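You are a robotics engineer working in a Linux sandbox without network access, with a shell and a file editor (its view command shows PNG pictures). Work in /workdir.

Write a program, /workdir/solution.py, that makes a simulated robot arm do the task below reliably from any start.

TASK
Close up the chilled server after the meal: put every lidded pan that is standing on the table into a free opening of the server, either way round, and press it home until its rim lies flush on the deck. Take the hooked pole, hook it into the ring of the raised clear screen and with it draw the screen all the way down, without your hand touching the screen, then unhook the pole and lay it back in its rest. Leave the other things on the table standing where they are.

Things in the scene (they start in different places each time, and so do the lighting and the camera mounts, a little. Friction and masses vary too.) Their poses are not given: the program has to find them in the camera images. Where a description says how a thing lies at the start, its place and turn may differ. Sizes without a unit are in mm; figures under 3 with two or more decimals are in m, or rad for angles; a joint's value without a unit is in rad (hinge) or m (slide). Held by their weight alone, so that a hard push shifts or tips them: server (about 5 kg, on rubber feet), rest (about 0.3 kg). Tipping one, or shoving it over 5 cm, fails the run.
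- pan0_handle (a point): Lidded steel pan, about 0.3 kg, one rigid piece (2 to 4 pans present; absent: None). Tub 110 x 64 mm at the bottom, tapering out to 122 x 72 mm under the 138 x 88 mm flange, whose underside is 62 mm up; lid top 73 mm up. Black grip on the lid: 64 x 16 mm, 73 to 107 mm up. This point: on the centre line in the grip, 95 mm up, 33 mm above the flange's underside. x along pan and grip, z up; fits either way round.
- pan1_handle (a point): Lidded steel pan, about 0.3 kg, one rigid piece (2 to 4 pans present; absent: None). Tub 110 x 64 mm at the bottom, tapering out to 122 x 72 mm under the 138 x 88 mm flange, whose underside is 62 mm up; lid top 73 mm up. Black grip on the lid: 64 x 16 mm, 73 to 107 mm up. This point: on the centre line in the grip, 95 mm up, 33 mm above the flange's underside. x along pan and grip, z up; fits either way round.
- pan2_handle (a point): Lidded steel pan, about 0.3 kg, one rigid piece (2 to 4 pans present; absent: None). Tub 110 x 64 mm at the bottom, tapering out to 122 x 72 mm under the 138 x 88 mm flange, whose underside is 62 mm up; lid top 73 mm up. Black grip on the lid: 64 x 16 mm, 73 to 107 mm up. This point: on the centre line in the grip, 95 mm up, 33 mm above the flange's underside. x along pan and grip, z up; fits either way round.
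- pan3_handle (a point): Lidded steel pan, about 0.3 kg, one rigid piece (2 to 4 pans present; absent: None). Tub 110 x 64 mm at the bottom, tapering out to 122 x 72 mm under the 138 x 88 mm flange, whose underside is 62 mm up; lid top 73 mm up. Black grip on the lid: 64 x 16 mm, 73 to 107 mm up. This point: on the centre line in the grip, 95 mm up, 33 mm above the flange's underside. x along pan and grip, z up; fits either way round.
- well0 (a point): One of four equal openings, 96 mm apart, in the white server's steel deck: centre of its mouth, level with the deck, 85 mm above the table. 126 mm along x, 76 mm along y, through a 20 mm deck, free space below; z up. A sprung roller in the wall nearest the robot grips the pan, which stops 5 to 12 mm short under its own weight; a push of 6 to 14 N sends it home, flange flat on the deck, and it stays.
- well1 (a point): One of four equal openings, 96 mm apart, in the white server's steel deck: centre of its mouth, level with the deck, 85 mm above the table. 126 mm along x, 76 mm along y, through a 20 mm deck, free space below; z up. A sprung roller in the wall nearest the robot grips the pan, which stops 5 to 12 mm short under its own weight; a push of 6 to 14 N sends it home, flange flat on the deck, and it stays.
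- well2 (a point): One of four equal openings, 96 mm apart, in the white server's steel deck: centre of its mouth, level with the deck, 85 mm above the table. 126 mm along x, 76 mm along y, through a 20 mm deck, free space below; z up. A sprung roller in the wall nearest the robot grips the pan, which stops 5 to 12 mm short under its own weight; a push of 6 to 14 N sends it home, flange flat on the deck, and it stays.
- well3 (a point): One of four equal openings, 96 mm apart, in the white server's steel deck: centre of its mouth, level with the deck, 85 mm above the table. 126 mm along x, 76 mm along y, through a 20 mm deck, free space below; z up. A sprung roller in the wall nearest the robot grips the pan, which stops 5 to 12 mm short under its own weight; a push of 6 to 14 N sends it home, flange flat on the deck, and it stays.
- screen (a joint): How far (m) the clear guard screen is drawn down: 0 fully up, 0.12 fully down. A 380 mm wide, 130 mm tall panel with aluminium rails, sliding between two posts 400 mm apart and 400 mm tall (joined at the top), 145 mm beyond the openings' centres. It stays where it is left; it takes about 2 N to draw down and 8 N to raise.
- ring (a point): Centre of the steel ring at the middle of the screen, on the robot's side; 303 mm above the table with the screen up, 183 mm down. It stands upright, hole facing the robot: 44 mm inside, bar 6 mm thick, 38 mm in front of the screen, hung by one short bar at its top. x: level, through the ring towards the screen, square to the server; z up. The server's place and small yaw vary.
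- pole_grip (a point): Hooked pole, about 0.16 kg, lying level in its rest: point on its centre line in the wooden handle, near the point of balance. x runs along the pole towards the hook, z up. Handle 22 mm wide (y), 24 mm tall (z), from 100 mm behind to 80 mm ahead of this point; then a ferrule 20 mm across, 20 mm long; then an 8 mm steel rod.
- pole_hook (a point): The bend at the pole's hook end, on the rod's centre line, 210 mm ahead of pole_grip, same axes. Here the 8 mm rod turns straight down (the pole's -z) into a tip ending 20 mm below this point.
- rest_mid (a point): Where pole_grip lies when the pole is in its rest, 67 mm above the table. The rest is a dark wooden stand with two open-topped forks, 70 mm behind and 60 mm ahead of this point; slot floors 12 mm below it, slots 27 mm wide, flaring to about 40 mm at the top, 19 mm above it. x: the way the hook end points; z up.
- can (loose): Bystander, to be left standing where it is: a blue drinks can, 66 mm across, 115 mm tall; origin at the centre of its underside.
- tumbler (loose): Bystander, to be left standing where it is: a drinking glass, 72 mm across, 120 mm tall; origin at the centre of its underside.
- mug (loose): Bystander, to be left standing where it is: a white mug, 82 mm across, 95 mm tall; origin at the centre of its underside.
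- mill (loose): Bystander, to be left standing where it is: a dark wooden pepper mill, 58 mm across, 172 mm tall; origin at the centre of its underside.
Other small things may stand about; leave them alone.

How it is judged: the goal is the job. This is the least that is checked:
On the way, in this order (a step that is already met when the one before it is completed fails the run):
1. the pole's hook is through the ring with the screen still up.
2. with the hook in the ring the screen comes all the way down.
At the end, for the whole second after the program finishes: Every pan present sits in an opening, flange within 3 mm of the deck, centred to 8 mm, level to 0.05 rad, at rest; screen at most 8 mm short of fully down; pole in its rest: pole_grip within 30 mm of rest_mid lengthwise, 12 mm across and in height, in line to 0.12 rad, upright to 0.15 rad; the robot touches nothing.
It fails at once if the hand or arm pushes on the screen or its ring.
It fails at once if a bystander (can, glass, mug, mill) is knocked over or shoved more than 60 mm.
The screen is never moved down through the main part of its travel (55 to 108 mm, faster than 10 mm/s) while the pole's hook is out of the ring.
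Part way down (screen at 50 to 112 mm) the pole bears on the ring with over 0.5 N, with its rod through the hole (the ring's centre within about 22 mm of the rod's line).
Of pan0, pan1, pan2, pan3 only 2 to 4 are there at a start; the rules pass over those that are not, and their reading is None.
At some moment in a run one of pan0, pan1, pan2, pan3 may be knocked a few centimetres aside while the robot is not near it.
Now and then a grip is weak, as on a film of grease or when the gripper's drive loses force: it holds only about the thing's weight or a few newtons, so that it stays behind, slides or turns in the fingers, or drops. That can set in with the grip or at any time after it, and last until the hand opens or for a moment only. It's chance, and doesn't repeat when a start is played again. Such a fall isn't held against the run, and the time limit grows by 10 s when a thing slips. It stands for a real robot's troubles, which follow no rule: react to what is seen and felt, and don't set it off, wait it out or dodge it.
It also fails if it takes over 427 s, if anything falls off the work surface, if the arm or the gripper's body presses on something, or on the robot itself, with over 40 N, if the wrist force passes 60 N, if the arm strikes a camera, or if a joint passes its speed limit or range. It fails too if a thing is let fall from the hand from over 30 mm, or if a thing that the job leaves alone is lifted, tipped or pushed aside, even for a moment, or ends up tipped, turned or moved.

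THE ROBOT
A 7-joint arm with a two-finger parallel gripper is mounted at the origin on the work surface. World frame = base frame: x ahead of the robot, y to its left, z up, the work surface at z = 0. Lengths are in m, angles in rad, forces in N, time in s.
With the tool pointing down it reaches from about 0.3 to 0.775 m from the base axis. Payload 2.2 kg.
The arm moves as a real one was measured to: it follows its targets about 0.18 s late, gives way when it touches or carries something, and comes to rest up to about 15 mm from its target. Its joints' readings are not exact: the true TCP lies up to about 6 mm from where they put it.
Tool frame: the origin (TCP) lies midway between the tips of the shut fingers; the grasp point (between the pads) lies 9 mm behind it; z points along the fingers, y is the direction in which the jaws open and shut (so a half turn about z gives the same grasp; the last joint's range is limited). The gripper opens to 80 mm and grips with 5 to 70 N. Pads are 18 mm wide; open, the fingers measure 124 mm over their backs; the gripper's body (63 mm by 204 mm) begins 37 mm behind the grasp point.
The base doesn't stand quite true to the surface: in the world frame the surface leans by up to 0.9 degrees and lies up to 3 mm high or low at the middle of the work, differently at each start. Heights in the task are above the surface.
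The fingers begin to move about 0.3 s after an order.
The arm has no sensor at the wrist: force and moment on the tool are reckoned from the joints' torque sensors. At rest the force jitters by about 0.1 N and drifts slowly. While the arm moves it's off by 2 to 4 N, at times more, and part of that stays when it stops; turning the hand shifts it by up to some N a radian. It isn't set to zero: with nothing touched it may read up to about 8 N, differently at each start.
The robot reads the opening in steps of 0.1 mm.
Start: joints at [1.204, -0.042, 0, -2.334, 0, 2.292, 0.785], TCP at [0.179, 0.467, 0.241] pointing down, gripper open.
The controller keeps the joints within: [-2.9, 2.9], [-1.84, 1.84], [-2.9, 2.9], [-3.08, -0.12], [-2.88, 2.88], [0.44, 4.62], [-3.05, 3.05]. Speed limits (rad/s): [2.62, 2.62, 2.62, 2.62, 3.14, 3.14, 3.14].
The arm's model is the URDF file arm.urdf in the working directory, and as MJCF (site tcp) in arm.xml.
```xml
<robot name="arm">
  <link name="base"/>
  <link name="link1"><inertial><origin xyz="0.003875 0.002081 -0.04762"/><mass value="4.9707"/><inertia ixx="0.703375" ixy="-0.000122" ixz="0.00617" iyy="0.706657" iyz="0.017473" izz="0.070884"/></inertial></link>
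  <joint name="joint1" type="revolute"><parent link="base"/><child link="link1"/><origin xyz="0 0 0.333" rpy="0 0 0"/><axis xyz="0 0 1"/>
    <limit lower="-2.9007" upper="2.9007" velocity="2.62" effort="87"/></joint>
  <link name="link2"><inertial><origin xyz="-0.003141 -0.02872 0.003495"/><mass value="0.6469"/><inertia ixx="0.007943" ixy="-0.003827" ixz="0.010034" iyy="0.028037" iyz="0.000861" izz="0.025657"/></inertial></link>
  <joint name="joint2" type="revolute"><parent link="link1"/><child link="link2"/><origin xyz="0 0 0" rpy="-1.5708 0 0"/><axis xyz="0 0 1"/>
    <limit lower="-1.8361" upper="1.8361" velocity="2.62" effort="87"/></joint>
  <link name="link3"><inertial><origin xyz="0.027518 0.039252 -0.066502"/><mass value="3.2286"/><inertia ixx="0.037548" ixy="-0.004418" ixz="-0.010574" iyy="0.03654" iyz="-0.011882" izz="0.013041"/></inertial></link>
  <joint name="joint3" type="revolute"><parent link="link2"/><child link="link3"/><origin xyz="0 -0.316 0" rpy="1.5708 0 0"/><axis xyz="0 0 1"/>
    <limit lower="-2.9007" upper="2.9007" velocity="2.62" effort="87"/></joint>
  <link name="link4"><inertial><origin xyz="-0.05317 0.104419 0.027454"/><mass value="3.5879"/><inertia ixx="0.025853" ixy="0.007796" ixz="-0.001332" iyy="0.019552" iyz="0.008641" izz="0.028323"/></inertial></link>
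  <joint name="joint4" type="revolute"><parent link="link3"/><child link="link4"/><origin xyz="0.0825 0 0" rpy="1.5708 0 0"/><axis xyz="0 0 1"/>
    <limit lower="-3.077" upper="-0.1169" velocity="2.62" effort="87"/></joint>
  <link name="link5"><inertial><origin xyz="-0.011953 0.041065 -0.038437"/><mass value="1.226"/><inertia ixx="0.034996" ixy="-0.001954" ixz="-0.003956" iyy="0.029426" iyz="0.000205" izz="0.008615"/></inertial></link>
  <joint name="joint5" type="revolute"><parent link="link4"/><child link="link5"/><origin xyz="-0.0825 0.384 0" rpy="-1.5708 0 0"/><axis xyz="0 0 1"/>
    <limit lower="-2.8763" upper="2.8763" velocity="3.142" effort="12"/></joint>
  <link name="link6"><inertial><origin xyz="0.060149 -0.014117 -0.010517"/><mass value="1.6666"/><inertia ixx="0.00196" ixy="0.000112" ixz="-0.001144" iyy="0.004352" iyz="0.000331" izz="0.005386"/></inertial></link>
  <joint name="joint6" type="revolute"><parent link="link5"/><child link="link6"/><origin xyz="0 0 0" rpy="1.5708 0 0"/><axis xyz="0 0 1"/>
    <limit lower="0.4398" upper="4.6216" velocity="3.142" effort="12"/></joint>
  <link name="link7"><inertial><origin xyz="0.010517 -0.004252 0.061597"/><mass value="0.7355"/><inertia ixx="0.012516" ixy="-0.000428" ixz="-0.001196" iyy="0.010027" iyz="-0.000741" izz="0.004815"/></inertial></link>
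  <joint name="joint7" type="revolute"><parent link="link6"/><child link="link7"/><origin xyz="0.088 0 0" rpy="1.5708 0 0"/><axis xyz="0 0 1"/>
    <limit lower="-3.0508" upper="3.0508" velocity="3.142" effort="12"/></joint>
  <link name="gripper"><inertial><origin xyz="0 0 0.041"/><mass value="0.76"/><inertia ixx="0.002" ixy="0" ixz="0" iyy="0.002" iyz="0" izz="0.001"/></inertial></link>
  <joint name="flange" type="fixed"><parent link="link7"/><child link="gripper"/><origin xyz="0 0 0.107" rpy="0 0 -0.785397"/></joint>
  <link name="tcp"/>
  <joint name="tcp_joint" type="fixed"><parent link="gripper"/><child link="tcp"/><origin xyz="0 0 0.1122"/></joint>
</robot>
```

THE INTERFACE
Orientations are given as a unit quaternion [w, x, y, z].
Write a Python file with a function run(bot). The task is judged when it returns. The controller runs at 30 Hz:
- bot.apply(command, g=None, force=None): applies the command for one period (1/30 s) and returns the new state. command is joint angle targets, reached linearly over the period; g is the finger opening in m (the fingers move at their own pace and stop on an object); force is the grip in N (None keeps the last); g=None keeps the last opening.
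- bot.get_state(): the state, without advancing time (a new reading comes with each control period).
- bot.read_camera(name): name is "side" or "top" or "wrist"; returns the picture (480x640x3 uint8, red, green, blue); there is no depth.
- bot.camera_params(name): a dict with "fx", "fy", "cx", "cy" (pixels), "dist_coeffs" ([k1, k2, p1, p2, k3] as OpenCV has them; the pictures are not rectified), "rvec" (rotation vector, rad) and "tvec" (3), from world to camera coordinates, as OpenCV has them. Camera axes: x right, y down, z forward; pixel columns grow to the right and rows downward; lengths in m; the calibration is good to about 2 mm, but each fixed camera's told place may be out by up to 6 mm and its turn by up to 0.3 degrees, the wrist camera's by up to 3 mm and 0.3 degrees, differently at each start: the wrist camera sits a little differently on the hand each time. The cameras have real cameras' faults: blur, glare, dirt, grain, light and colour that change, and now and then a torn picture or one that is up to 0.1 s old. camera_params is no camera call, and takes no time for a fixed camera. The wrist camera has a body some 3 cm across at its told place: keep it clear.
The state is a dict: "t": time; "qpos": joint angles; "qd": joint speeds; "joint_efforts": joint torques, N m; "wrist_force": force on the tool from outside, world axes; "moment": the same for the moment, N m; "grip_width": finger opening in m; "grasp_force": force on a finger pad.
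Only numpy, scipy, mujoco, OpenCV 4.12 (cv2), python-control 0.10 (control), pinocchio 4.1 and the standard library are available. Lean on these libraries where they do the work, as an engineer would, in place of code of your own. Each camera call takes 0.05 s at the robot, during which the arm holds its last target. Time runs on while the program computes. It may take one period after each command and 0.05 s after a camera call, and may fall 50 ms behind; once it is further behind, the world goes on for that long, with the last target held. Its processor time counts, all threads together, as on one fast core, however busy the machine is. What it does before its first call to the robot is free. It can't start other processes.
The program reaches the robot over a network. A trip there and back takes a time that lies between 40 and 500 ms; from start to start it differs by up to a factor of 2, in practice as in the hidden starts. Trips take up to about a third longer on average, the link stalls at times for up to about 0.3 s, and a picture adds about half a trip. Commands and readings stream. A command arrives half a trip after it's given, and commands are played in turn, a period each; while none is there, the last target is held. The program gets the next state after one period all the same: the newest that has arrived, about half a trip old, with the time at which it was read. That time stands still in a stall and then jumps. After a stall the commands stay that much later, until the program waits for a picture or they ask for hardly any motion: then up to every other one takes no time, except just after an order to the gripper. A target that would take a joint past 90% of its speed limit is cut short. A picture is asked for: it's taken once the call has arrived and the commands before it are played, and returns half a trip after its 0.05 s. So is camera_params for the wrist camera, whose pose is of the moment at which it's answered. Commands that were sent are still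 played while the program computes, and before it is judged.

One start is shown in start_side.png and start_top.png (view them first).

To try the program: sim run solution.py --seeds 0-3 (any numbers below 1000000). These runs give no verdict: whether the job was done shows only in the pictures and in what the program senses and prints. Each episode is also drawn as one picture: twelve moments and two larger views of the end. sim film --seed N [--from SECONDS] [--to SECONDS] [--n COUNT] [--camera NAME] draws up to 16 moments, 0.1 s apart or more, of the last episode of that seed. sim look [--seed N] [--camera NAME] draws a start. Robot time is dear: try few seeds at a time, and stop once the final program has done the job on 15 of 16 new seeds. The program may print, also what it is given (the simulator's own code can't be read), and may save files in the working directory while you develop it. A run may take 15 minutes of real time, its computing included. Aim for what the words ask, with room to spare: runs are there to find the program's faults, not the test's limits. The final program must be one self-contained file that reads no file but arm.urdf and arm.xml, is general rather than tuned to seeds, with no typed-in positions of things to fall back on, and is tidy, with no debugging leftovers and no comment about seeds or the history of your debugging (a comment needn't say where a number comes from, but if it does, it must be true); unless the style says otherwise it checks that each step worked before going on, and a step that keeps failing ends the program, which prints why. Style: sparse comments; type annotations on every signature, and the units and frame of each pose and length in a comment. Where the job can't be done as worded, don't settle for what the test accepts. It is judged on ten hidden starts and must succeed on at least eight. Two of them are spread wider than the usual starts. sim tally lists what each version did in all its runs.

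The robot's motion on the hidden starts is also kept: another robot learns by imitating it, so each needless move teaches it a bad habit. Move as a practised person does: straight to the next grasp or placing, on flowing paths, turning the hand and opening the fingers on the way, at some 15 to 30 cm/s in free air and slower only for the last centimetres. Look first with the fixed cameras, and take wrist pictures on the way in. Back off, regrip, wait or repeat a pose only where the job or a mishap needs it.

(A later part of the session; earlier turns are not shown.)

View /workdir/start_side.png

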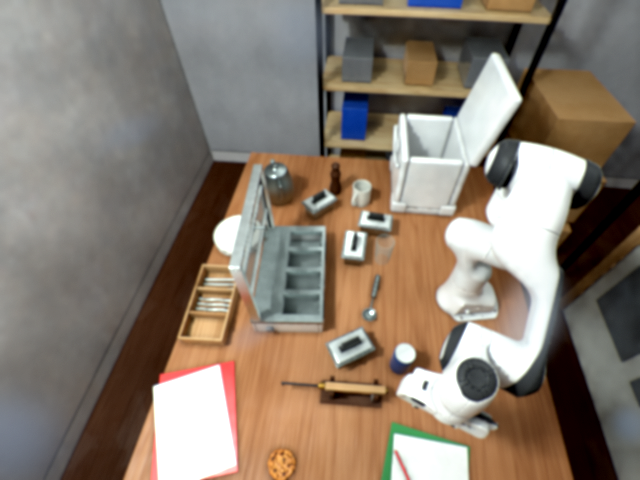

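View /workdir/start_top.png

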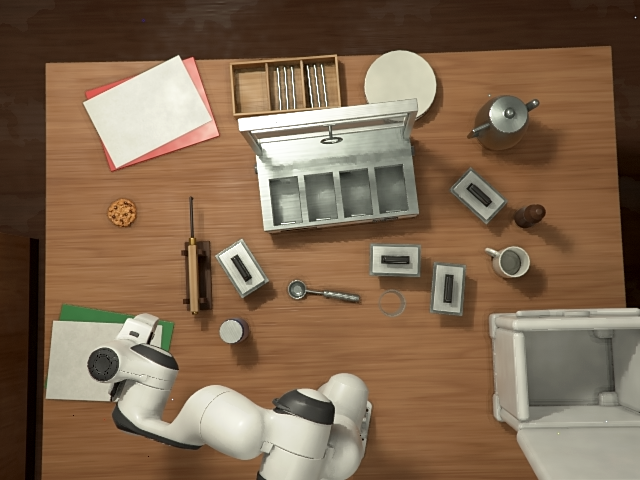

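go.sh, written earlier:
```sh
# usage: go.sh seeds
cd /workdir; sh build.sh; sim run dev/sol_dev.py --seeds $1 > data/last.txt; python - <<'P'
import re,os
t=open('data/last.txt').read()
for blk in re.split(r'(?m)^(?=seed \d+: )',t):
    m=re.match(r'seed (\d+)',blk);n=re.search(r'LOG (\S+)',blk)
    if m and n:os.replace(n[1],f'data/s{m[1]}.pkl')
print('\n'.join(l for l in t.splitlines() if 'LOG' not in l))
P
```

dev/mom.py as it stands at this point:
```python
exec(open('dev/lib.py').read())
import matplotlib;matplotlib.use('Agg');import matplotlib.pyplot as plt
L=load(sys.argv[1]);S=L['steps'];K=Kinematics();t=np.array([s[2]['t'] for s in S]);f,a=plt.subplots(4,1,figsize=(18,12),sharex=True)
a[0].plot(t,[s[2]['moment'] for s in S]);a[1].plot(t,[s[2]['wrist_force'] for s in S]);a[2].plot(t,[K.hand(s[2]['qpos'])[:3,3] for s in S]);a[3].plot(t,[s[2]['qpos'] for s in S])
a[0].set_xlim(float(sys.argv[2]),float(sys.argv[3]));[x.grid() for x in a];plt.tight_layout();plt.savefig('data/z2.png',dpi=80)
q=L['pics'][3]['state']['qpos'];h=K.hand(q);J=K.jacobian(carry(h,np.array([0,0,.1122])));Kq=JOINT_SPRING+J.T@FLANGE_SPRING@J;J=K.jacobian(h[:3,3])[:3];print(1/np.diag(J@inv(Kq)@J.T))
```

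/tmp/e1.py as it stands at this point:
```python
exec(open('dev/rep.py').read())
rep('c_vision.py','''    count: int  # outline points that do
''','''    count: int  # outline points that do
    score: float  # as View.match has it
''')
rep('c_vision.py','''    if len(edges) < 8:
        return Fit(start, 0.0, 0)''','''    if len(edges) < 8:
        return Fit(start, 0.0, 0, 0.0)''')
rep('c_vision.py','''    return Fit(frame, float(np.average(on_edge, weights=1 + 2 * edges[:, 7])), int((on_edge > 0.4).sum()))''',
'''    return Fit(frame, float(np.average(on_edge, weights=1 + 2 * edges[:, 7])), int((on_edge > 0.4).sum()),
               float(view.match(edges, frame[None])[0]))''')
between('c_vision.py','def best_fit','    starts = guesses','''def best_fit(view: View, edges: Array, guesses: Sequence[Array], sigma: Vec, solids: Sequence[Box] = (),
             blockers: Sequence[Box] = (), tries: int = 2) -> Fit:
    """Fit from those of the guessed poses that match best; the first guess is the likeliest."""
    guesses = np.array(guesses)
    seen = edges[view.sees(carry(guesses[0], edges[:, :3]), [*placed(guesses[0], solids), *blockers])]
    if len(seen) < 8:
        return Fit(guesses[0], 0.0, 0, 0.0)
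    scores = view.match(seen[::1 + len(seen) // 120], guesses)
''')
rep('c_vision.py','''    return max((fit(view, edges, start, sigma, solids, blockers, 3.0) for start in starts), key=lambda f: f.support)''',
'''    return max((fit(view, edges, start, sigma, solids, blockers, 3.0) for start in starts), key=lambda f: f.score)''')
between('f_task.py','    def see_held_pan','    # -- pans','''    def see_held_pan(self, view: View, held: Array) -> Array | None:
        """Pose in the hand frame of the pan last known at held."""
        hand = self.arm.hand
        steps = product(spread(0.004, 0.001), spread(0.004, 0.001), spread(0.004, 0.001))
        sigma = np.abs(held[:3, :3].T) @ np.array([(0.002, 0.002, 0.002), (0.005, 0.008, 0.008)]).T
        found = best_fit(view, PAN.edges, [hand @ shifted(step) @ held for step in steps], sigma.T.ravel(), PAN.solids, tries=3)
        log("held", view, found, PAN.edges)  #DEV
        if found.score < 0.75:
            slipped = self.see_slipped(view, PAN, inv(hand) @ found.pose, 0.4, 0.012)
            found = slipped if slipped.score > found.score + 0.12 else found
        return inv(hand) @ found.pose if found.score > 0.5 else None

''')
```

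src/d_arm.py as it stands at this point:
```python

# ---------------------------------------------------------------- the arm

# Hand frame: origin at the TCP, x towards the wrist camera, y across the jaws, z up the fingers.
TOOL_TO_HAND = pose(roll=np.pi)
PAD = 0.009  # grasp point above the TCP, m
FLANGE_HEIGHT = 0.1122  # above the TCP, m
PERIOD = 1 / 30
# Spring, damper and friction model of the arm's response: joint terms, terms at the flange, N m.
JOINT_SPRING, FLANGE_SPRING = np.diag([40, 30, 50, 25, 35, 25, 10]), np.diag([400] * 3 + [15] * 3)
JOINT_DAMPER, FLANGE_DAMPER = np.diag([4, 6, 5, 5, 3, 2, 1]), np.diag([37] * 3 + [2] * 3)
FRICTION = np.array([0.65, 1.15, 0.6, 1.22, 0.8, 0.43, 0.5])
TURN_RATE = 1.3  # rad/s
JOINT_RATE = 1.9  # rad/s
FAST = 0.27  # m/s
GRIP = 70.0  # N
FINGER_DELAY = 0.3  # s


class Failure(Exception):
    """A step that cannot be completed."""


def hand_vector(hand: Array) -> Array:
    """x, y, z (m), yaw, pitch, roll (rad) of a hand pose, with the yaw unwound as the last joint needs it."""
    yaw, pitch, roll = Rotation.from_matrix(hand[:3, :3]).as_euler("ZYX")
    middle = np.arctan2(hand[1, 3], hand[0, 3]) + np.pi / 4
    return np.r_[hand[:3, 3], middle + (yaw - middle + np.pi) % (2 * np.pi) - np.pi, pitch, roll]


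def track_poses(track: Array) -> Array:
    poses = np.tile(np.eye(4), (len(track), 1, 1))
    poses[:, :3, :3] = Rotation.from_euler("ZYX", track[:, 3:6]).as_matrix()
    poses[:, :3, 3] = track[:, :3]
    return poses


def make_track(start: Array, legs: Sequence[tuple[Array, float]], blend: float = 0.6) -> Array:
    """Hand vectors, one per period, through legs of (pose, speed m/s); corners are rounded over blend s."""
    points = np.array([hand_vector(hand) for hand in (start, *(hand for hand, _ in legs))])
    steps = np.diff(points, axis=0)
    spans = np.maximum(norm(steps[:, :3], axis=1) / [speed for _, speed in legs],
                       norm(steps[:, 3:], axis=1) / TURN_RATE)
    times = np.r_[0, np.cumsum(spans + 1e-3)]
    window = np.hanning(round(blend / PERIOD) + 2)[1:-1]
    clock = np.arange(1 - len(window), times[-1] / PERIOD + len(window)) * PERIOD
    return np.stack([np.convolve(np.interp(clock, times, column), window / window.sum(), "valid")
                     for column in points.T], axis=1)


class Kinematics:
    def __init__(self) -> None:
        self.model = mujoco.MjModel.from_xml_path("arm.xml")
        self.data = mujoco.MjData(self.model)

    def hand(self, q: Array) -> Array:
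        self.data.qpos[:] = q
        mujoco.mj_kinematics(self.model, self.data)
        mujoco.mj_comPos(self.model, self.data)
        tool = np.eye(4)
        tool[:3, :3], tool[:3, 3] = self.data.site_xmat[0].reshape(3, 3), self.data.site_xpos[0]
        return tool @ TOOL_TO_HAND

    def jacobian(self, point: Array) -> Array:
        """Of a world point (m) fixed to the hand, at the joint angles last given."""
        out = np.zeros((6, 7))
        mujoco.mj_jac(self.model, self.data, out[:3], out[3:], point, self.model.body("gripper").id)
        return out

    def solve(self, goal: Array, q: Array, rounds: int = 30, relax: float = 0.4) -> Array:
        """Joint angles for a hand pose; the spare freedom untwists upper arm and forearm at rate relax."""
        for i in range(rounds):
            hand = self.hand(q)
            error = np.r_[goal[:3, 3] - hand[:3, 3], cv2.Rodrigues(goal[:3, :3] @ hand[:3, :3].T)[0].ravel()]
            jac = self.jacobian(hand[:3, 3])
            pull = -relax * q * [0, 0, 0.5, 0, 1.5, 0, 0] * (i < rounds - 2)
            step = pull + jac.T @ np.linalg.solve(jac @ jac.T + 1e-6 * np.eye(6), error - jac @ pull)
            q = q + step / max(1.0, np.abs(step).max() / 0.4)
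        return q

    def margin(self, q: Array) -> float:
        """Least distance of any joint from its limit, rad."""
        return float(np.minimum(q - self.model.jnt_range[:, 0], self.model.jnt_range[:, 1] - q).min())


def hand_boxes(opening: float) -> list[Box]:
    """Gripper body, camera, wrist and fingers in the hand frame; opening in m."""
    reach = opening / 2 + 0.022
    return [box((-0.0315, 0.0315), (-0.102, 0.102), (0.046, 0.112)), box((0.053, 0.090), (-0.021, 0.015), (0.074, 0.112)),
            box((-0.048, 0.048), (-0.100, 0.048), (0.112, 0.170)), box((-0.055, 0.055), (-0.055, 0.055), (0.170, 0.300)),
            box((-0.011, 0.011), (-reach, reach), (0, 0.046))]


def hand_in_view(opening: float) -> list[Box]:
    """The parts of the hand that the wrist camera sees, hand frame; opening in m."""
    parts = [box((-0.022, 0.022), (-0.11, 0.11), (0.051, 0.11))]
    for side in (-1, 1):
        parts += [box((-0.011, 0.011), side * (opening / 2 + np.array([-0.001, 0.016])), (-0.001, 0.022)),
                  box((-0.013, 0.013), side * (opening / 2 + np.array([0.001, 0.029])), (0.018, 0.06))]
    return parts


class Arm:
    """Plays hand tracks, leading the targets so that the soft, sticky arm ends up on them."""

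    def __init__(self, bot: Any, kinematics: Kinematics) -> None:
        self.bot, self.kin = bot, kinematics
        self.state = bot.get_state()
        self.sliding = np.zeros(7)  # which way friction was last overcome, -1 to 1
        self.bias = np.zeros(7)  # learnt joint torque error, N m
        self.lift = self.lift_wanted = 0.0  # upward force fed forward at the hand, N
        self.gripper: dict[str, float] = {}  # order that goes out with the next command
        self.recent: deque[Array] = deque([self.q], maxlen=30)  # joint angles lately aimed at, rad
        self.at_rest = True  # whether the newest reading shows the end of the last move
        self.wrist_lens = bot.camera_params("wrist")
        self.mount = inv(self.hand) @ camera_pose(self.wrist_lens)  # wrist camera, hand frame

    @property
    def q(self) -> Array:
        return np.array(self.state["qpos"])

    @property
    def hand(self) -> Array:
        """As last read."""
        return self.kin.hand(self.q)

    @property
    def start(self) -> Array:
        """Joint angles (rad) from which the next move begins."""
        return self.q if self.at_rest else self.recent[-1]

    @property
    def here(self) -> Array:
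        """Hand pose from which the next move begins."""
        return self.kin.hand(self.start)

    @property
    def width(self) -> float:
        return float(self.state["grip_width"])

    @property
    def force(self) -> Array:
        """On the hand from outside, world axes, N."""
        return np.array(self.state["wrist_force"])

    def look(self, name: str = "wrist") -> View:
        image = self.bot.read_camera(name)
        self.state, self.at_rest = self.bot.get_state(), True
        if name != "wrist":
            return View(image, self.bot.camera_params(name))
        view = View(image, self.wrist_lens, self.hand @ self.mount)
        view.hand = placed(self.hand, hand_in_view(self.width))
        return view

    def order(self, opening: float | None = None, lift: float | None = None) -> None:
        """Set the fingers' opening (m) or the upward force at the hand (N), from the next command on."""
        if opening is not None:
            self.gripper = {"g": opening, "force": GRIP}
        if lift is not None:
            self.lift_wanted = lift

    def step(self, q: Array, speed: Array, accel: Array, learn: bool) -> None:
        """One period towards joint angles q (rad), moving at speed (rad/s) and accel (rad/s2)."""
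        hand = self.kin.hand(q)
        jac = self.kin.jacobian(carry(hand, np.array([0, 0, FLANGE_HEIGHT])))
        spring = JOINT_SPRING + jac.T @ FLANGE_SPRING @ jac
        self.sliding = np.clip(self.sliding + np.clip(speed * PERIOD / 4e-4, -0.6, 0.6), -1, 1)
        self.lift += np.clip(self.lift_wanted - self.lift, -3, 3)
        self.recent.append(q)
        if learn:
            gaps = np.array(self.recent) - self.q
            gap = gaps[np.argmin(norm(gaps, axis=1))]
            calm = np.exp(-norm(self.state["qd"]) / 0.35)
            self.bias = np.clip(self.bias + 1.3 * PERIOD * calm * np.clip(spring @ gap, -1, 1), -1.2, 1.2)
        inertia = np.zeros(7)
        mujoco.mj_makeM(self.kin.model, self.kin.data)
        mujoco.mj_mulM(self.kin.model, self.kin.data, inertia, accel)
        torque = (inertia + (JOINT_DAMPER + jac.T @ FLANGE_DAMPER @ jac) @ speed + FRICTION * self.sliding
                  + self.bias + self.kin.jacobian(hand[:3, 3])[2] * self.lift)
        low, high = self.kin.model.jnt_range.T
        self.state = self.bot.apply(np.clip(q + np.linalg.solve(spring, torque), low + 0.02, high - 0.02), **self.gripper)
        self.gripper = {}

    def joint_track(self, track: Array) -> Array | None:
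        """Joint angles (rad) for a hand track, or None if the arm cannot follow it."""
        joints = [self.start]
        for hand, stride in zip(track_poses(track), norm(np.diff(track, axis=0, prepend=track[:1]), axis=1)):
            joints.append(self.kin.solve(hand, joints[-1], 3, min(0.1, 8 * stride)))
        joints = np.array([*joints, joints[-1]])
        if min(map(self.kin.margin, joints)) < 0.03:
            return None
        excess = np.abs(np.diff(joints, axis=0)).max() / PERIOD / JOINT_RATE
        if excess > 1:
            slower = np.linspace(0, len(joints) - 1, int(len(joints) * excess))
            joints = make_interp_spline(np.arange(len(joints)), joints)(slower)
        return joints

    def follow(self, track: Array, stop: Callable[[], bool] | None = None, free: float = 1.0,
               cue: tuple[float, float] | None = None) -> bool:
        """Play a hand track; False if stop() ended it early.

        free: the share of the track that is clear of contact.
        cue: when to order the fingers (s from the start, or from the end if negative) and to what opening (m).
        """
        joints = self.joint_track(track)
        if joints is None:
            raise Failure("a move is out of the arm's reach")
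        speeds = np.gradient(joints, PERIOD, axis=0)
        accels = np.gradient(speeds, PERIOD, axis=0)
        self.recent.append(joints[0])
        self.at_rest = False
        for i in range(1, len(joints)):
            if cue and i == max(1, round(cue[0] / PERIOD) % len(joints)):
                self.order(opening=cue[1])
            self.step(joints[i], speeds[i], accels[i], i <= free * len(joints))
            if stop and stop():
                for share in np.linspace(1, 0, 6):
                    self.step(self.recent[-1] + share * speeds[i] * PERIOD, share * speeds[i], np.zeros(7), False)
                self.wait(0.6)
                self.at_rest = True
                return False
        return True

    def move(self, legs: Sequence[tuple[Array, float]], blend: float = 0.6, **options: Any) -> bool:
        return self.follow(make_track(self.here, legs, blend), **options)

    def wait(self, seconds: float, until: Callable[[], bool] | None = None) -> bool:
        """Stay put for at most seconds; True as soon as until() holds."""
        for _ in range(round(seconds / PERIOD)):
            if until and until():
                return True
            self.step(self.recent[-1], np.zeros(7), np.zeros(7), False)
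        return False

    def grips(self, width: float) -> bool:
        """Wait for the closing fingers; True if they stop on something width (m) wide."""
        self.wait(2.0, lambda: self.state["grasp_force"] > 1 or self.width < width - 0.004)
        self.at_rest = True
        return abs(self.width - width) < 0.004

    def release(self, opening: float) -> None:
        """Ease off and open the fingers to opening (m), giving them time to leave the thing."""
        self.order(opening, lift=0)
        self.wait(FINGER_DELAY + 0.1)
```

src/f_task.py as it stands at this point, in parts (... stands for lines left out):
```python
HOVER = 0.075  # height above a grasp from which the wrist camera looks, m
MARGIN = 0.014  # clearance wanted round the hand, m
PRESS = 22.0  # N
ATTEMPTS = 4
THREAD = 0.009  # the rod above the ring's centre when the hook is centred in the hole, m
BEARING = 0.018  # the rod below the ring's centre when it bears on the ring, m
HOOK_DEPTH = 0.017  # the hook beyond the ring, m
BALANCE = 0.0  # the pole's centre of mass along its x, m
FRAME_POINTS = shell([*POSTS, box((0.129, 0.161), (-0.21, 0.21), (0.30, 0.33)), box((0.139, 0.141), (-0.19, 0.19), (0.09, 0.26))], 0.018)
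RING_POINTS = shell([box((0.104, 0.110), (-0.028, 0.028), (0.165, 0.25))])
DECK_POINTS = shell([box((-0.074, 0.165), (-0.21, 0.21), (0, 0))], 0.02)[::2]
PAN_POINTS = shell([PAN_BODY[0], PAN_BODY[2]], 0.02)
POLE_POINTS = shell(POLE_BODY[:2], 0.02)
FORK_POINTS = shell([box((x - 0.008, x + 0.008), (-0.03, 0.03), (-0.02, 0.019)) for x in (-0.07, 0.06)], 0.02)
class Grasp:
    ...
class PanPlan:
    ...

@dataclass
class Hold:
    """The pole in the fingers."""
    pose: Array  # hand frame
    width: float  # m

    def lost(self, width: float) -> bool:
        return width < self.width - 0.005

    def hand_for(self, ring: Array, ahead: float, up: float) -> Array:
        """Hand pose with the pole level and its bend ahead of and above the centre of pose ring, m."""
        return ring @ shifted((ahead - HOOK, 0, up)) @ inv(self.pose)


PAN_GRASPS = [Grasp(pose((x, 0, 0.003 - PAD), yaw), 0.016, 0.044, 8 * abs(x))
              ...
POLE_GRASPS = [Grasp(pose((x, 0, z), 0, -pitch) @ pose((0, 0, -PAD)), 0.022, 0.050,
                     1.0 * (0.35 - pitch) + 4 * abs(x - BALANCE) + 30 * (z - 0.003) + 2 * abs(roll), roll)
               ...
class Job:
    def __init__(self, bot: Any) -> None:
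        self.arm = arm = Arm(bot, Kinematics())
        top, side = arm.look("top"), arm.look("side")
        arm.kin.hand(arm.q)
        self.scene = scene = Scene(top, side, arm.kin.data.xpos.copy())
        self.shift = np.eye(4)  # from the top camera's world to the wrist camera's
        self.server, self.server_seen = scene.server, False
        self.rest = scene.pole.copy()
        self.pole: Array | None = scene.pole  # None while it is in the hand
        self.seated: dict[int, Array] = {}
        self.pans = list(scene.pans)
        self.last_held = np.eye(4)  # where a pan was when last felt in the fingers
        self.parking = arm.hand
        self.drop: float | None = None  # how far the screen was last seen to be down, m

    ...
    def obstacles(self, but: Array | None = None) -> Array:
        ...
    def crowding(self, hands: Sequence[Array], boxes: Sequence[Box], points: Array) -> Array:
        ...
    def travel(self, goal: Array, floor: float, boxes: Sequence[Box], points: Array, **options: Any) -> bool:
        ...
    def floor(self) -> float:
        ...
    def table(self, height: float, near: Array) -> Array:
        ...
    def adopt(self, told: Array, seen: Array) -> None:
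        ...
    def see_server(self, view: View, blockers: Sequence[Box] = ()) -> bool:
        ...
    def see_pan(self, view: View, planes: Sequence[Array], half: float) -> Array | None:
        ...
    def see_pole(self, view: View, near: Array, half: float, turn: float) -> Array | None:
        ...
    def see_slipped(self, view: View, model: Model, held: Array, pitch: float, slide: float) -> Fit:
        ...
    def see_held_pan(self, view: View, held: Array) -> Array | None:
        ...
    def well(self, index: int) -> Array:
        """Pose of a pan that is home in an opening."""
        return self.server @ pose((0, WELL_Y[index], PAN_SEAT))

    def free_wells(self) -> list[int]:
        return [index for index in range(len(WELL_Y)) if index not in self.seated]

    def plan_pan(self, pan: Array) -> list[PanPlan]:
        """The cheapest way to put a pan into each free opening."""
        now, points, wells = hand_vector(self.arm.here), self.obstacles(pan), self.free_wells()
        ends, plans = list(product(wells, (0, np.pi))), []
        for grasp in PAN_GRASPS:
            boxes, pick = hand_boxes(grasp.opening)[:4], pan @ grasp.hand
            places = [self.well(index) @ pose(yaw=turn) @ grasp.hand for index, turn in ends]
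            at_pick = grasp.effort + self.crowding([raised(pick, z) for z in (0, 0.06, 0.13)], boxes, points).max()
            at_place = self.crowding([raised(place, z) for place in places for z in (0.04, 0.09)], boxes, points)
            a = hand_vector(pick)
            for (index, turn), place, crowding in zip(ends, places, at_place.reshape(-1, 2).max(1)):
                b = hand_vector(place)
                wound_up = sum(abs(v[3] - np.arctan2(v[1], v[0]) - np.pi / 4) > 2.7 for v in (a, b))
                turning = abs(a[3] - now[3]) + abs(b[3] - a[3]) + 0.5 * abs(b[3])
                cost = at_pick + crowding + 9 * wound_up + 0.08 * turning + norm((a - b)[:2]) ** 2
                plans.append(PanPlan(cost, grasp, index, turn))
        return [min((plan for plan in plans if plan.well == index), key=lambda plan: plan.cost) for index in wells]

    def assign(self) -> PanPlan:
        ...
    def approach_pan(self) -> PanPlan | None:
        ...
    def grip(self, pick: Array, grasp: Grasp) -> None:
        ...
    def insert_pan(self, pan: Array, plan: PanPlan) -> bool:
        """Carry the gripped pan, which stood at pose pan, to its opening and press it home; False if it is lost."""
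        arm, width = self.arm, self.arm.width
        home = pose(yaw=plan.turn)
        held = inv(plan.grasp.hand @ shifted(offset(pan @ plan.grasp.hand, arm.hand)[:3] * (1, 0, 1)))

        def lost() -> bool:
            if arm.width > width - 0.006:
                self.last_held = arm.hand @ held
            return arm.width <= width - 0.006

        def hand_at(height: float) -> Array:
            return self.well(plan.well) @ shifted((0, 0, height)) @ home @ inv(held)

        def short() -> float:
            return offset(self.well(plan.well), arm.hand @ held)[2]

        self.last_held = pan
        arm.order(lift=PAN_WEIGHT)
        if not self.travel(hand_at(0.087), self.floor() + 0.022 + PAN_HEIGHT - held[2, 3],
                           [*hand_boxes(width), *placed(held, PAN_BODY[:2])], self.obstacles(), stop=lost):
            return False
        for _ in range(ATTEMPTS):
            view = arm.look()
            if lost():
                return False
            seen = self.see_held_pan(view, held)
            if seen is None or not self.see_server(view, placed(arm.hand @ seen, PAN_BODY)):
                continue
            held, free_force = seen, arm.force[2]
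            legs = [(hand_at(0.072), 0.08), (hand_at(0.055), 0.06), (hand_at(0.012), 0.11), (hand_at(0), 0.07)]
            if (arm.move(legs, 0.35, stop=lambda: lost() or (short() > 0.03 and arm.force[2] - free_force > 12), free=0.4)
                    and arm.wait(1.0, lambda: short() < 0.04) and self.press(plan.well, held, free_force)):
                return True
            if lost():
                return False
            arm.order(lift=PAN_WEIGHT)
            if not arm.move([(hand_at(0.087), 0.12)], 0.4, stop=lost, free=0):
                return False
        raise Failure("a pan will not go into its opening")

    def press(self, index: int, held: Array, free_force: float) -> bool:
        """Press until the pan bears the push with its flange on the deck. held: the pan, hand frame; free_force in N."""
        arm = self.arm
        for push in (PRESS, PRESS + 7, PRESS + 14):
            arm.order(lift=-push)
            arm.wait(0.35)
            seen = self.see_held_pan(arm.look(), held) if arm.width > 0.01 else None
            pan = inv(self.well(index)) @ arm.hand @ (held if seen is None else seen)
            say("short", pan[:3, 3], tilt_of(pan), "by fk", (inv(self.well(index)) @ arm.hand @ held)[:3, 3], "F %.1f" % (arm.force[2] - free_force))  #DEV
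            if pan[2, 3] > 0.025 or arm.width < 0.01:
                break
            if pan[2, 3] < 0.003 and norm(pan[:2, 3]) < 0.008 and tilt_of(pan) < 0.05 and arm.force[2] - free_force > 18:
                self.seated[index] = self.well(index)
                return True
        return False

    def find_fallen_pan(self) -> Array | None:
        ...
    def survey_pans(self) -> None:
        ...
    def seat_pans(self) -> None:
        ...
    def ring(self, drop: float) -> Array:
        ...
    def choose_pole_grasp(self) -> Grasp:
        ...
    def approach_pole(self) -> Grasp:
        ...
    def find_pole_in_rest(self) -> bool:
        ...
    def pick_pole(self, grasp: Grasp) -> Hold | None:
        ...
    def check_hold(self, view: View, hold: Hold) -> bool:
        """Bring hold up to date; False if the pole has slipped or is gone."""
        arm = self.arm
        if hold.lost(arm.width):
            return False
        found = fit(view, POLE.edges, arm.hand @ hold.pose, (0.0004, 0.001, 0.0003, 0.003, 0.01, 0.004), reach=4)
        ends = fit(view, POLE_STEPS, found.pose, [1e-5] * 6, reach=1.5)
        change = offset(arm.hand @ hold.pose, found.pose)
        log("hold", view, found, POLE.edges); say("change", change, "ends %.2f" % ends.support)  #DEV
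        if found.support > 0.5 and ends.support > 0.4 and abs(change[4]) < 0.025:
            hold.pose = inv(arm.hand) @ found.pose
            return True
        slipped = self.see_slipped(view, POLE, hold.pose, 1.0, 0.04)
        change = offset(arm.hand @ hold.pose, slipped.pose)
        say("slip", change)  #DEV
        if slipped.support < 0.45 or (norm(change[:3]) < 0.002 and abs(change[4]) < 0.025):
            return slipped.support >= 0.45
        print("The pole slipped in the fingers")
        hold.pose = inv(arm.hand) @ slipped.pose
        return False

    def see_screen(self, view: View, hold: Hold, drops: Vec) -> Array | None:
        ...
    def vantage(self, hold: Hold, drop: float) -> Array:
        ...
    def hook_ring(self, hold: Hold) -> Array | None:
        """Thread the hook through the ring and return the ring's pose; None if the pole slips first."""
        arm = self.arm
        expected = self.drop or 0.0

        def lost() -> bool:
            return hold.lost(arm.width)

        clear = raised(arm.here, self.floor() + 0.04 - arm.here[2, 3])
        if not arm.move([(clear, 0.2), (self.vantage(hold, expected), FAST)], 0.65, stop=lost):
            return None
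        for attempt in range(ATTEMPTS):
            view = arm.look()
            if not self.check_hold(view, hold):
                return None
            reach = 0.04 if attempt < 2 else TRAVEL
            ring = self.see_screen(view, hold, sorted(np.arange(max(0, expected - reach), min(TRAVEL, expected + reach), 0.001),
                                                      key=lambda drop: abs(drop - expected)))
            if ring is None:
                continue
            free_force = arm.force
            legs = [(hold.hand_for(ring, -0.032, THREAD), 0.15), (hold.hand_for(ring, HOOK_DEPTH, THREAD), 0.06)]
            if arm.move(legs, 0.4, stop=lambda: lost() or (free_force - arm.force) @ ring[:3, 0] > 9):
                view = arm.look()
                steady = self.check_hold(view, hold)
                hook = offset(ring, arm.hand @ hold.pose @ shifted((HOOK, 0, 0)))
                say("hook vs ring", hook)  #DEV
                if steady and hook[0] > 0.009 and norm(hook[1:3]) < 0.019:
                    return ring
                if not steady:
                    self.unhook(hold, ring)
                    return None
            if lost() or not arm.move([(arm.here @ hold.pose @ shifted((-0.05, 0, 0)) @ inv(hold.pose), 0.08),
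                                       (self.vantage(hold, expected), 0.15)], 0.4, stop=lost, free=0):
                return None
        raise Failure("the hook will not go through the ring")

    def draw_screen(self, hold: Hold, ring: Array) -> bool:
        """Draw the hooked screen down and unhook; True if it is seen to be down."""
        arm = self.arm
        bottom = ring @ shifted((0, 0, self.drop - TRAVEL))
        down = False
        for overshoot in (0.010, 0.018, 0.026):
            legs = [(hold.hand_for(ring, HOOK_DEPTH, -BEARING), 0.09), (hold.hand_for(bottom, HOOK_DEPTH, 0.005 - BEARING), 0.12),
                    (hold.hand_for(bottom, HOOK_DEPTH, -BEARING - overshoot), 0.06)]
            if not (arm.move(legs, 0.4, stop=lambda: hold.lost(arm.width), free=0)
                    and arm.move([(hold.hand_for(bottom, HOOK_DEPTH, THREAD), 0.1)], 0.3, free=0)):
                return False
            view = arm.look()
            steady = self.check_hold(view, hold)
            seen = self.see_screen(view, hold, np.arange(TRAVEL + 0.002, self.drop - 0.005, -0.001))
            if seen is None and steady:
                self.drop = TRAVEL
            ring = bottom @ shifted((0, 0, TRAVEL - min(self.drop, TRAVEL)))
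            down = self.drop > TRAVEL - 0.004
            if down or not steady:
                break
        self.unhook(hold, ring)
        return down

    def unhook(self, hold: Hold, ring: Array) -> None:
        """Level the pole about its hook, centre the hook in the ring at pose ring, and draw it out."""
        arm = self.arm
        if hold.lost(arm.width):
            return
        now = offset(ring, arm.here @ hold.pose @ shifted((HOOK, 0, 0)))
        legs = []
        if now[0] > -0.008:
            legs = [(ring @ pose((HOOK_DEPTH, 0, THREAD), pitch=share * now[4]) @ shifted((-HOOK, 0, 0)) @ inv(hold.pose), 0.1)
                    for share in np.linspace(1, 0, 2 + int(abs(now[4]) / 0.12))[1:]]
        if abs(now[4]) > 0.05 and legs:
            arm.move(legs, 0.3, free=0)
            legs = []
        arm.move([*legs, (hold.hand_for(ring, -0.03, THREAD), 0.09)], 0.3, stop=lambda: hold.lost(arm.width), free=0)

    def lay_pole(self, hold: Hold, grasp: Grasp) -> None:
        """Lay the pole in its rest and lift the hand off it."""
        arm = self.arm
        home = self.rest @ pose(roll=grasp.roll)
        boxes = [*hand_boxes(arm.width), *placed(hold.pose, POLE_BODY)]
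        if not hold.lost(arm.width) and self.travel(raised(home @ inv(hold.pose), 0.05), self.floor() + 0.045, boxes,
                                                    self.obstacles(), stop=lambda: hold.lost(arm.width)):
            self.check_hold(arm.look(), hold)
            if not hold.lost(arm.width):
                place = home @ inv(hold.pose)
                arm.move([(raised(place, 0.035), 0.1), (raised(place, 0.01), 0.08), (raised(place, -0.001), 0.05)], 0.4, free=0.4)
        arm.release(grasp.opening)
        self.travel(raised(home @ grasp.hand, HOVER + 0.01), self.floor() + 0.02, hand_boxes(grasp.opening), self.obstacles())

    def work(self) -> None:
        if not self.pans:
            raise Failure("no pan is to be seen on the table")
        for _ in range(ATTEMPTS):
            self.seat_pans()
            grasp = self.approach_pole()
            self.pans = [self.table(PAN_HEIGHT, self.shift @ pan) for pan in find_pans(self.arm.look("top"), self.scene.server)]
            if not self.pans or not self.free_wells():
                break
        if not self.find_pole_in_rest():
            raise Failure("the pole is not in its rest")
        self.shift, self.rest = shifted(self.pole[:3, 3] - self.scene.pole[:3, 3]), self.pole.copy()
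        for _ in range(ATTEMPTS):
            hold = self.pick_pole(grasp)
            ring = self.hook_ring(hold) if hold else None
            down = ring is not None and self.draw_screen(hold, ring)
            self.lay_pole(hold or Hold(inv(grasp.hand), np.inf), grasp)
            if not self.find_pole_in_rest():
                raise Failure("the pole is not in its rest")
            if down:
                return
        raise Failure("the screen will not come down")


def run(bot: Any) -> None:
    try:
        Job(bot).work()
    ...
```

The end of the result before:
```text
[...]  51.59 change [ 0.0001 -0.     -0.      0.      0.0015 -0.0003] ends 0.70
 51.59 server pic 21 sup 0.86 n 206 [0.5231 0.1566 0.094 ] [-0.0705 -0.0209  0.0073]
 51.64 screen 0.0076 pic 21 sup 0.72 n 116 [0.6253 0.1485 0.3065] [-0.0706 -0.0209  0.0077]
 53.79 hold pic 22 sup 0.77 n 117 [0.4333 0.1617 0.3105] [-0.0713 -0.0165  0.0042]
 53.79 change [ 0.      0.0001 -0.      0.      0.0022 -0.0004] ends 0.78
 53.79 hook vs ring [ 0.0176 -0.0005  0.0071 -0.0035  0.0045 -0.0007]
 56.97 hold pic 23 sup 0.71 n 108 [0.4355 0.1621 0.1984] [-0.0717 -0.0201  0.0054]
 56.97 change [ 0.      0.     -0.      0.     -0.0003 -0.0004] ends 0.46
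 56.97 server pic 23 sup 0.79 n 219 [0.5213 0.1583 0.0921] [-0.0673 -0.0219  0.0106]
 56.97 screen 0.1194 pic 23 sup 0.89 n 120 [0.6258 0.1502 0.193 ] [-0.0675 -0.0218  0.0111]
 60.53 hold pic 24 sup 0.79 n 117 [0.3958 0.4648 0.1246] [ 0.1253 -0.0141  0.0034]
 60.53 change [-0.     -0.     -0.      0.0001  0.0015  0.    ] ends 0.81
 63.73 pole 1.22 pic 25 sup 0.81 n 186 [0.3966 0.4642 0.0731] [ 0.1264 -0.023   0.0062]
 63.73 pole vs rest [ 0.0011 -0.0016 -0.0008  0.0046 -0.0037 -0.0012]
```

```bash
cd /workdir && ls pics | head -30; python - <<'E'
exec(open('dev/lib.py').read())
for s in (0,8,11,15,19):
    L=load(s);S=[f for f in L['fits'] if f[0]=='server'][-1][2]
    ho=[f for f in L['fits'] if f[0]=='hold'];sc=[f for f in L['fits'] if f[0].startswith('screen')]
    a,b=L['pics'][ho[1][1]],L['pics'][ho[2][1]];H=inv(a['hand'])@ho[1][2];K=Kinematics();ring=sc[0][2];d0=float(sc[0][0].split()[1])
    z=[];zt=[];F=[]
    for q,c,st,_,_ in L['steps'][a['step']:b['step']]:
        z.append(offset(ring,K.hand(st['qpos'])@H@shifted((HOOK-HOOK_DEPTH,0,0)))[2]);zt.append(offset(ring,K.hand(q)@H@shifted((HOOK-HOOK_DEPTH,0,0)))[2]);F.append(st['wrist_force'][2])
    print(s,'drop by touch %.4f aimed %.4f'%(d0-min(z)-BEARING,d0-min(zt)-BEARING),np.round(np.array(F[::5])-a['state']['wrist_force'][2],1))
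E
```

View /workdir/start_side.png

View /workdir/start_top.png

```text
film_42_0.png
film_43_0.png
film_44_5.png
film_48_11.png
film_48_15.png
film_48_19.png
film_48_8.png
film_5_0.png
look_1.png
look_2.png
look_3.png
look_4.png
Traceback (most recent call last):
  File "<stdin>", line 5, in <module>
IndexError: list index out of range
```

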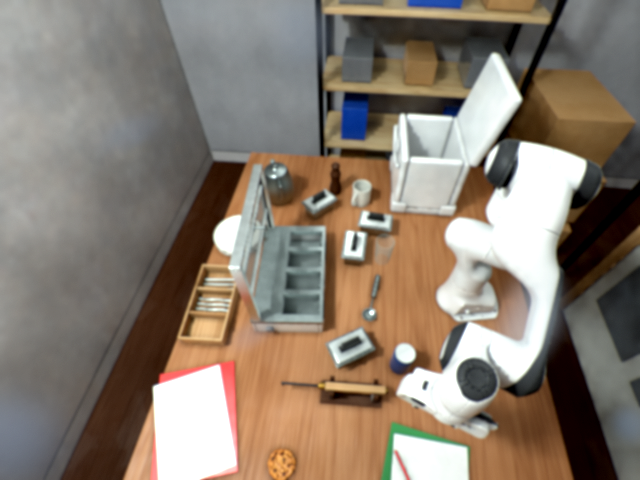

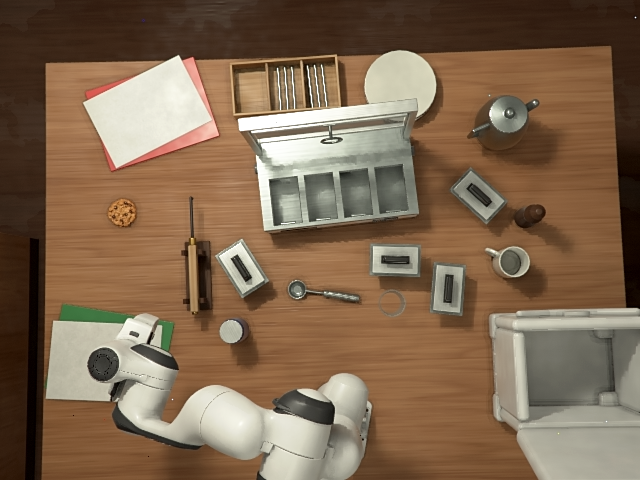

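```bash
cd /workdir && cat > dev/touch.py <<'E'
exec(open('dev/lib.py').read())
for s in sys.argv[1:]:
    L=load(s);S=[f for f in L['fits'] if f[0]=='server'][-1][2]
    ho=[f for f in L['fits'] if f[0]=='hold'];sc=[f for f in L['fits'] if f[0].startswith('screen')]
    a,b=L['pics'][ho[1][1]],L['pics'][ho[2][1]];H=inv(a['hand'])@ho[1][2];K=Kinematics();ring=sc[0][2];d0=float(sc[0][0].split()[1])
    z=[];zt=[];F=[]
    for q,c,st,_,_ in L['steps'][a['step']:b['step']]:
        z.append(offset(ring,K.hand(st['qpos'])@H@shifted((HOOK-HOOK_DEPTH,0,0)))[2]);zt.append(offset(ring,K.hand(q)@H@shifted((HOOK-HOOK_DEPTH,0,0)))[2]);F.append(st['wrist_force'][2])
    print(s,'drop by touch %.4f aimed %.4f'%(d0-min(z)-BEARING,d0-min(zt)-BEARING),np.round(np.array(F[::5])-a['state']['wrist_force'][2],1))
E
python dev/touch.py 8 11 15 19
```

```text
8 drop by touch 0.1243 aimed 0.1300 [-0.1  0.1  0.2  0.9  1.6  1.2  3.7  3.7  3.9  2.6  3.   2.3  3.2  2.8 -1.9 -2.9]
11 drop by touch 0.1228 aimed 0.1300 [-0.1 -0.   0.3  2.   1.   3.   4.5  5.2  4.   4.3  2.8  3.4  2.3  2.8  3.2  2. ]
15 drop by touch 0.1243 aimed 0.1300 [ 0.1  0.4  0.7  2.   2.2  3.9  2.9  4.   3.8  2.7  2.8  3.9  3.1  1.6 -1.5 -0.3]
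19 drop by touch 0.1255 aimed 0.1300 [ 0.  -0.1  0.2  1.   1.8  4.1  4.7  3.2  3.1  3.5  4.   3.6  3.5  3.5  3.2 -2.3]
```

```bash
cd /workdir && cat > /tmp/e2.py <<'E'
exec(open('dev/rep.py').read())
rep('d_arm.py','''    @property
    def force(self)''','''    @property
    def weak(self) -> bool:
        """Whether the shut fingers press with much less than the force ordered."""
        return self.state["grasp_force"] < 0.6 * GRIP

    @property
    def force(self)''')
rep('d_arm.py','''lambda: self.state["grasp_force"] > 1 or self.width''','''lambda: not self.weak or self.width''')
rep('d_arm.py','''        return abs(self.width - width) < 0.004''','''        return abs(self.width - width) < 0.004 and not self.weak''')
rep('d_arm.py','self.wait(2.0, lambda: not','self.wait(1.5, lambda: not')

# pans
rep('f_task.py','''    def plan_pan(self, pan: Array) -> list[PanPlan]:''','''    def sunk(self, pan: Array, index: int) -> bool:
        """Whether a pan at this pose sits in an opening, needing only a push."""
        x, y, z = offset(self.well(index), pan)[:3]
        return np.hypot(x, y) < 0.014 and z < 0.025

    def plan_pan(self, pan: Array) -> list[PanPlan]:''')
rep('f_task.py','''0.08 * turning + norm((a - b)[:2]) ** 2
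''','''0.08 * turning + norm((a - b)[:2]) ** 2
                cost -= 5 * (self.sunk(pan, index) and abs(b[3] - a[3]) < 1)
''')
between('f_task.py','''        self.last_held = pan
        arm.order(lift=PAN_WEIGHT)''','''        for _ in range(ATTEMPTS):
            view = arm.look()
            if lost()''','''        self.last_held, pick = pan, arm.hand
        if self.sunk(pan, plan.well) and self.press(plan.well, held, arm.force[2]):
            return True
        arm.order(lift=PAN_WEIGHT)
        if not self.travel(hand_at(0.087), self.floor() + 0.022 + PAN_HEIGHT - held[2, 3],
                           [*hand_boxes(width), *placed(held, PAN_BODY[:2])], self.obstacles(),
                           stop=lambda: lost() or (arm.weak and norm((arm.hand - pick)[:2, 3]) < 0.01)):
            if not lost():
                arm.move([(raised(pick, max(0, arm.here[2, 3] - pick[2, 3])), 0.2), (pick, 0.14)], 0.4, stop=lost, free=0)
            return False
''')
rep('f_task.py','pan[2, 3] < 0.003 and norm','pan[2, 3] < 0.004 and norm')

# pole
rep('f_task.py','''    def lost(self, width: float) -> bool:
        return width < self.width - 0.005
''','''    def lost(self, arm: Arm) -> bool:
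        return arm.width < self.width - 0.005
''')
s=open('src/f_task.py').read().replace('hold.lost(arm.width)','hold.lost(arm)');open('src/f_task.py','w').write(s)
rep('f_task.py','''        """Bring hold up to date; False if the pole has slipped or is gone."""''','''        """Bring hold up to date; False if the grip is weak or the pole has slipped or is gone."""''')
rep('f_task.py','''            hold.pose = inv(arm.hand) @ found.pose
            return True
''','''            hold.pose = inv(arm.hand) @ found.pose
            return not arm.weak
''')
rep('f_task.py','''            return slipped.support >= 0.45
''','''            return slipped.support >= 0.45 and not arm.weak
''')
rep('f_task.py','''FAST)], 0.65, stop=lost):
            return None''','''FAST)], 0.65, stop=lambda: arm.weak):
            return None''')
between('f_task.py','    def draw_screen','    def unhook','''    def draw_screen(self, hold: Hold, ring: Array) -> None:
        """Draw the screen down by the hooked ring, at pose ring, and unhook."""
        arm, hands = self.arm, []
        top = ring @ shifted((0, 0, self.drop))
        bottom = top @ shifted((0, 0, -TRAVEL))

        def weak() -> bool:
            hands.append(arm.hand)
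            return arm.weak

        for overshoot in (0.010, 0.018, 0.026):
            legs = [(hold.hand_for(ring, HOOK_DEPTH, -BEARING), 0.09), (hold.hand_for(bottom, HOOK_DEPTH, 0.005 - BEARING), 0.12),
                    (hold.hand_for(bottom, HOOK_DEPTH, -BEARING - overshoot), 0.06)]
            if arm.move(legs, 0.4, stop=weak, free=0):
                arm.move([(hold.hand_for(bottom, HOOK_DEPTH, THREAD), 0.1)], 0.3, stop=weak, free=0)
            view = arm.look()
            steady = self.check_hold(view, hold)
            if self.see_screen(view, hold, np.arange(TRAVEL + 0.002, self.drop - 0.005, -0.001)) is None:
                lowest = inv(top) @ min([*hands, arm.hand], key=lambda hand: hand[2, 3]) @ hold.pose
                rod_height = lowest[2, 3] - lowest[0, 3] * lowest[2, 0] / lowest[0, 0]
                self.drop = float(np.clip(-rod_height - BEARING - FLEX, self.drop, TRAVEL))
                say("drop by touch", -rod_height - BEARING - FLEX)  #DEV
            ring = top @ shifted((0, 0, -self.drop))
            if self.drop > TRAVEL - 0.004 or not steady:
                break
        self.unhook(hold, ring)

''')
rep('f_task.py','''BALANCE = 0.0''','''FLEX = 0.003  # how far hand, pole and ring give way in the draw, m
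BALANCE = 0.0''')
between('f_task.py','    def lay_pole','    def work','''    def laying(self, hold: Hold, grasp: Grasp) -> Array:
        """Hand pose that puts the pole in its rest; a pole that has swung in the fingers is left to level itself a little."""
        exact = self.rest @ pose(roll=grasp.roll) @ inv(hold.pose)
        if abs(offset(inv(grasp.hand), hold.pose)[4]) < 0.05:
            return exact
        turns = np.array(spread(0.7, 0.05))
        hands = [exact @ pose((0, 0, PAD), pitch=turn) @ shifted((0, 0, -PAD)) for turn in turns]
        steep = np.array([abs(hand_vector(hand)[4]) > 0.42 for hand in hands])
        return hands[np.argmin(self.crowding(hands, hand_boxes(grasp.opening), self.obstacles()) + 3 * np.abs(turns) + 9 * steep)]

    def lay_pole(self, hold: Hold, grasp: Grasp) -> None:
        """Lay the pole in its rest and let go."""
        arm = self.arm
        boxes = [*hand_boxes(arm.width), *placed(hold.pose, POLE_BODY)]
        if not hold.lost(arm) and self.travel(raised(self.laying(hold, grasp), 0.05), self.floor() + 0.045, boxes,
                                              self.obstacles(), stop=lambda: hold.lost(arm)):
            self.check_hold(arm.look(), hold)
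            if not hold.lost(arm):
                place = self.laying(hold, grasp)
                arm.move([(raised(place, 0.035), 0.1), (raised(place, 0.01), 0.08), (raised(place, -0.001), 0.05)], 0.4, free=0.4)
        arm.release(grasp.opening)

    def screen_from_above(self) -> float:
        """How far (m) the screen is down, coarsely."""
        top, drops = self.arm.look("top"), np.arange(0, TRAVEL + 0.001, 0.004)
        rings = np.array([self.scene.server @ pose(RING_UP + (x, y, -drop)) for drop in drops
                          for x, y in product(spread(0.002, 0.002), spread(0.004, 0.002))])
        scores = top.match(SCREEN, rings).reshape(len(drops), -1).max(1)
        say("from above", drops[scores.argmax()], np.round(scores, 2))  #DEV
        return float(drops[scores.argmax()])

''')
between('f_task.py','''            hold = self.pick_pole(grasp)''','''        raise Failure("the screen will not''','''            hold = self.pick_pole(grasp)
            if hold is not None:
                ring = self.hook_ring(hold)
                if ring is not None:
                    self.draw_screen(hold, ring)
                self.lay_pole(hold, grasp)
            self.travel(raised(self.rest @ pose(roll=grasp.roll) @ grasp.hand, HOVER + 0.01), self.floor() + 0.02,
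                        hand_boxes(grasp.opening), self.obstacles())
            if not self.find_pole_in_rest():
                raise Failure("the pole is not in its rest")
            self.screen_from_above()
            if self.drop > TRAVEL - 0.004:
                return
''')
rep('f_task.py','self.drop: float | None = None  #','self.drop = 0.0  #')
rep('f_task.py','expected = self.drop or 0.0','expected = self.drop')
E
python /tmp/e2.py && sh go.sh 20-27; sim tally | tail -2
```

```text
seed 20: ran (55.23 s, 1.08 s of it while the program computed)
  peaks (forces smoothed over 0.04 s; joint_speed as a share of its limit): {'wrist_N': 23.07, 'joint_speed': 0.47}
  printed:
    A pan slipped from the fingers
    Done: pans seated, screen down, pole in its rest
seed 21: ran (63.26 s, 1.11 s of it while the program computed)
  peaks (forces smoothed over 0.04 s; joint_speed as a share of its limit): {'wrist_N': 26.72, 'joint_speed': 0.52}
  printed:
    Done: pans seated, screen down, pole in its rest
seed 22: ran (59.39 s, 1.1 s of it while the program computed)
  peaks (forces smoothed over 0.04 s; joint_speed as a share of its limit): {'wrist_N': 24.43, 'joint_speed': 0.47}
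  printed:
    Done: pans seated, screen down, pole in its rest
seed 23: ran (34.53 s, 1.38 s of it while the program computed)
  peaks (forces smoothed over 0.04 s; joint_speed as a share of its limit): {'wrist_N': 23.62, 'joint_speed': 0.55}
  printed:
    Traceback (most recent call last):
      File "/workdir/dev/sol_dev.py", line 1401, in run
        try: _run(_B[0])
             ~~~~^^^^^^^
      File "/workdir/dev/sol_dev.py", line 1365, in run
        Job(bot).work()
        ~~~~~~~~~~~~~^^
      File "/workdir/dev/sol_dev.py", line 1349, in work
        ring = self.hook_ring(hold)
      File "/workdir/dev/sol_dev.py", line 1237, in hook_ring
        if not self.check_hold(view, hold):
               ~~~~~~~~~~~~~~~^^^^^^^^^^^^
      File "/workdir/dev/sol_dev.py", line 1193, in check_hold
        slipped = self.see_slipped(view, POLE, hold.pose, 1.0, 0.04)
      File "/workdir/dev/sol_dev.py", line 917, in see_slipped
        found = best_fit(view, model.edges, guesses, sigma.T.ravel(), model.solids, tries=12)
      File "/workdir/dev/sol_dev.py", line 373, in best_fit
        scores = view.match(seen[::1 + len(seen) // 120], guesses)
      File "/workdir/dev/sol_dev.py", line 253, in match
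        found = cv2.remap(self.directions, pixels.astype(np.float32), None, cv2.INTER_LINEAR)
    cv2.error: OpenCV(4.12.0) /io/opencv/modules/imgproc/src/imgwarp.cpp:1713: error: (-215:Assertion failed) dst.cols < SHRT_MAX && dst.rows < SHRT_MAX && src.cols < SHRT_MAX && src.rows < SHRT_MAX in function 'remap'
    
    
seed 24: ran (47.28 s, 1.28 s of it while the program computed)
  peaks (forces smoothed over 0.04 s; joint_speed as a share of its limit): {'wrist_N': 25.38, 'joint_speed': 0.41}
  printed:
    Done: pans seated, screen down, pole in its rest
seed 25: ran (44.36 s, 0.97 s of it while the program computed)
  peaks (forces smoothed over 0.04 s; joint_speed as a share of its limit): {'wrist_N': 23.53, 'joint_speed': 0.45}
  printed:
    Done: pans seated, screen down, pole in its rest
seed 26: ran (43.27 s, 1.58 s of it while the program computed)
  peaks (forces smoothed over 0.04 s; joint_speed as a share of its limit): {'wrist_N': 24.68, 'joint_speed': 0.47}
  printed:
    Stopped: a pan will not go into its opening
seed 27: ran (65.56 s, 1.36 s of it while the program computed)
  peaks (forces smoothed over 0.04 s; joint_speed as a share of its limit): {'wrist_N': 27.59, 'joint_speed': 0.36}
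  printed:
    Done: pans seated, screen down, pole in its rest
seed 20 drawn, picture: /workdir/pics/film_56_20.png
seed 21 drawn, picture: /workdir/pics/film_56_21.png
seed 22 drawn, picture: /workdir/pics/film_56_22.png
seed 23 drawn, picture: /workdir/pics/film_56_23.png
seed 24 drawn, picture: /workdir/pics/film_56_24.png
seed 25 drawn, picture: /workdir/pics/film_56_25.png
seed 26 drawn, picture: /workdir/pics/film_56_26.png
seed 27 drawn, picture: /workdir/pics/film_56_27.png
8 run
version 8, dev/sol_dev.py: 8 runs, on seeds 20-27; peak wrist force 28 N, highest fall 0 mm, largest shift of a thing to be left alone 0 mm
The program as it stands hasn't run.
```

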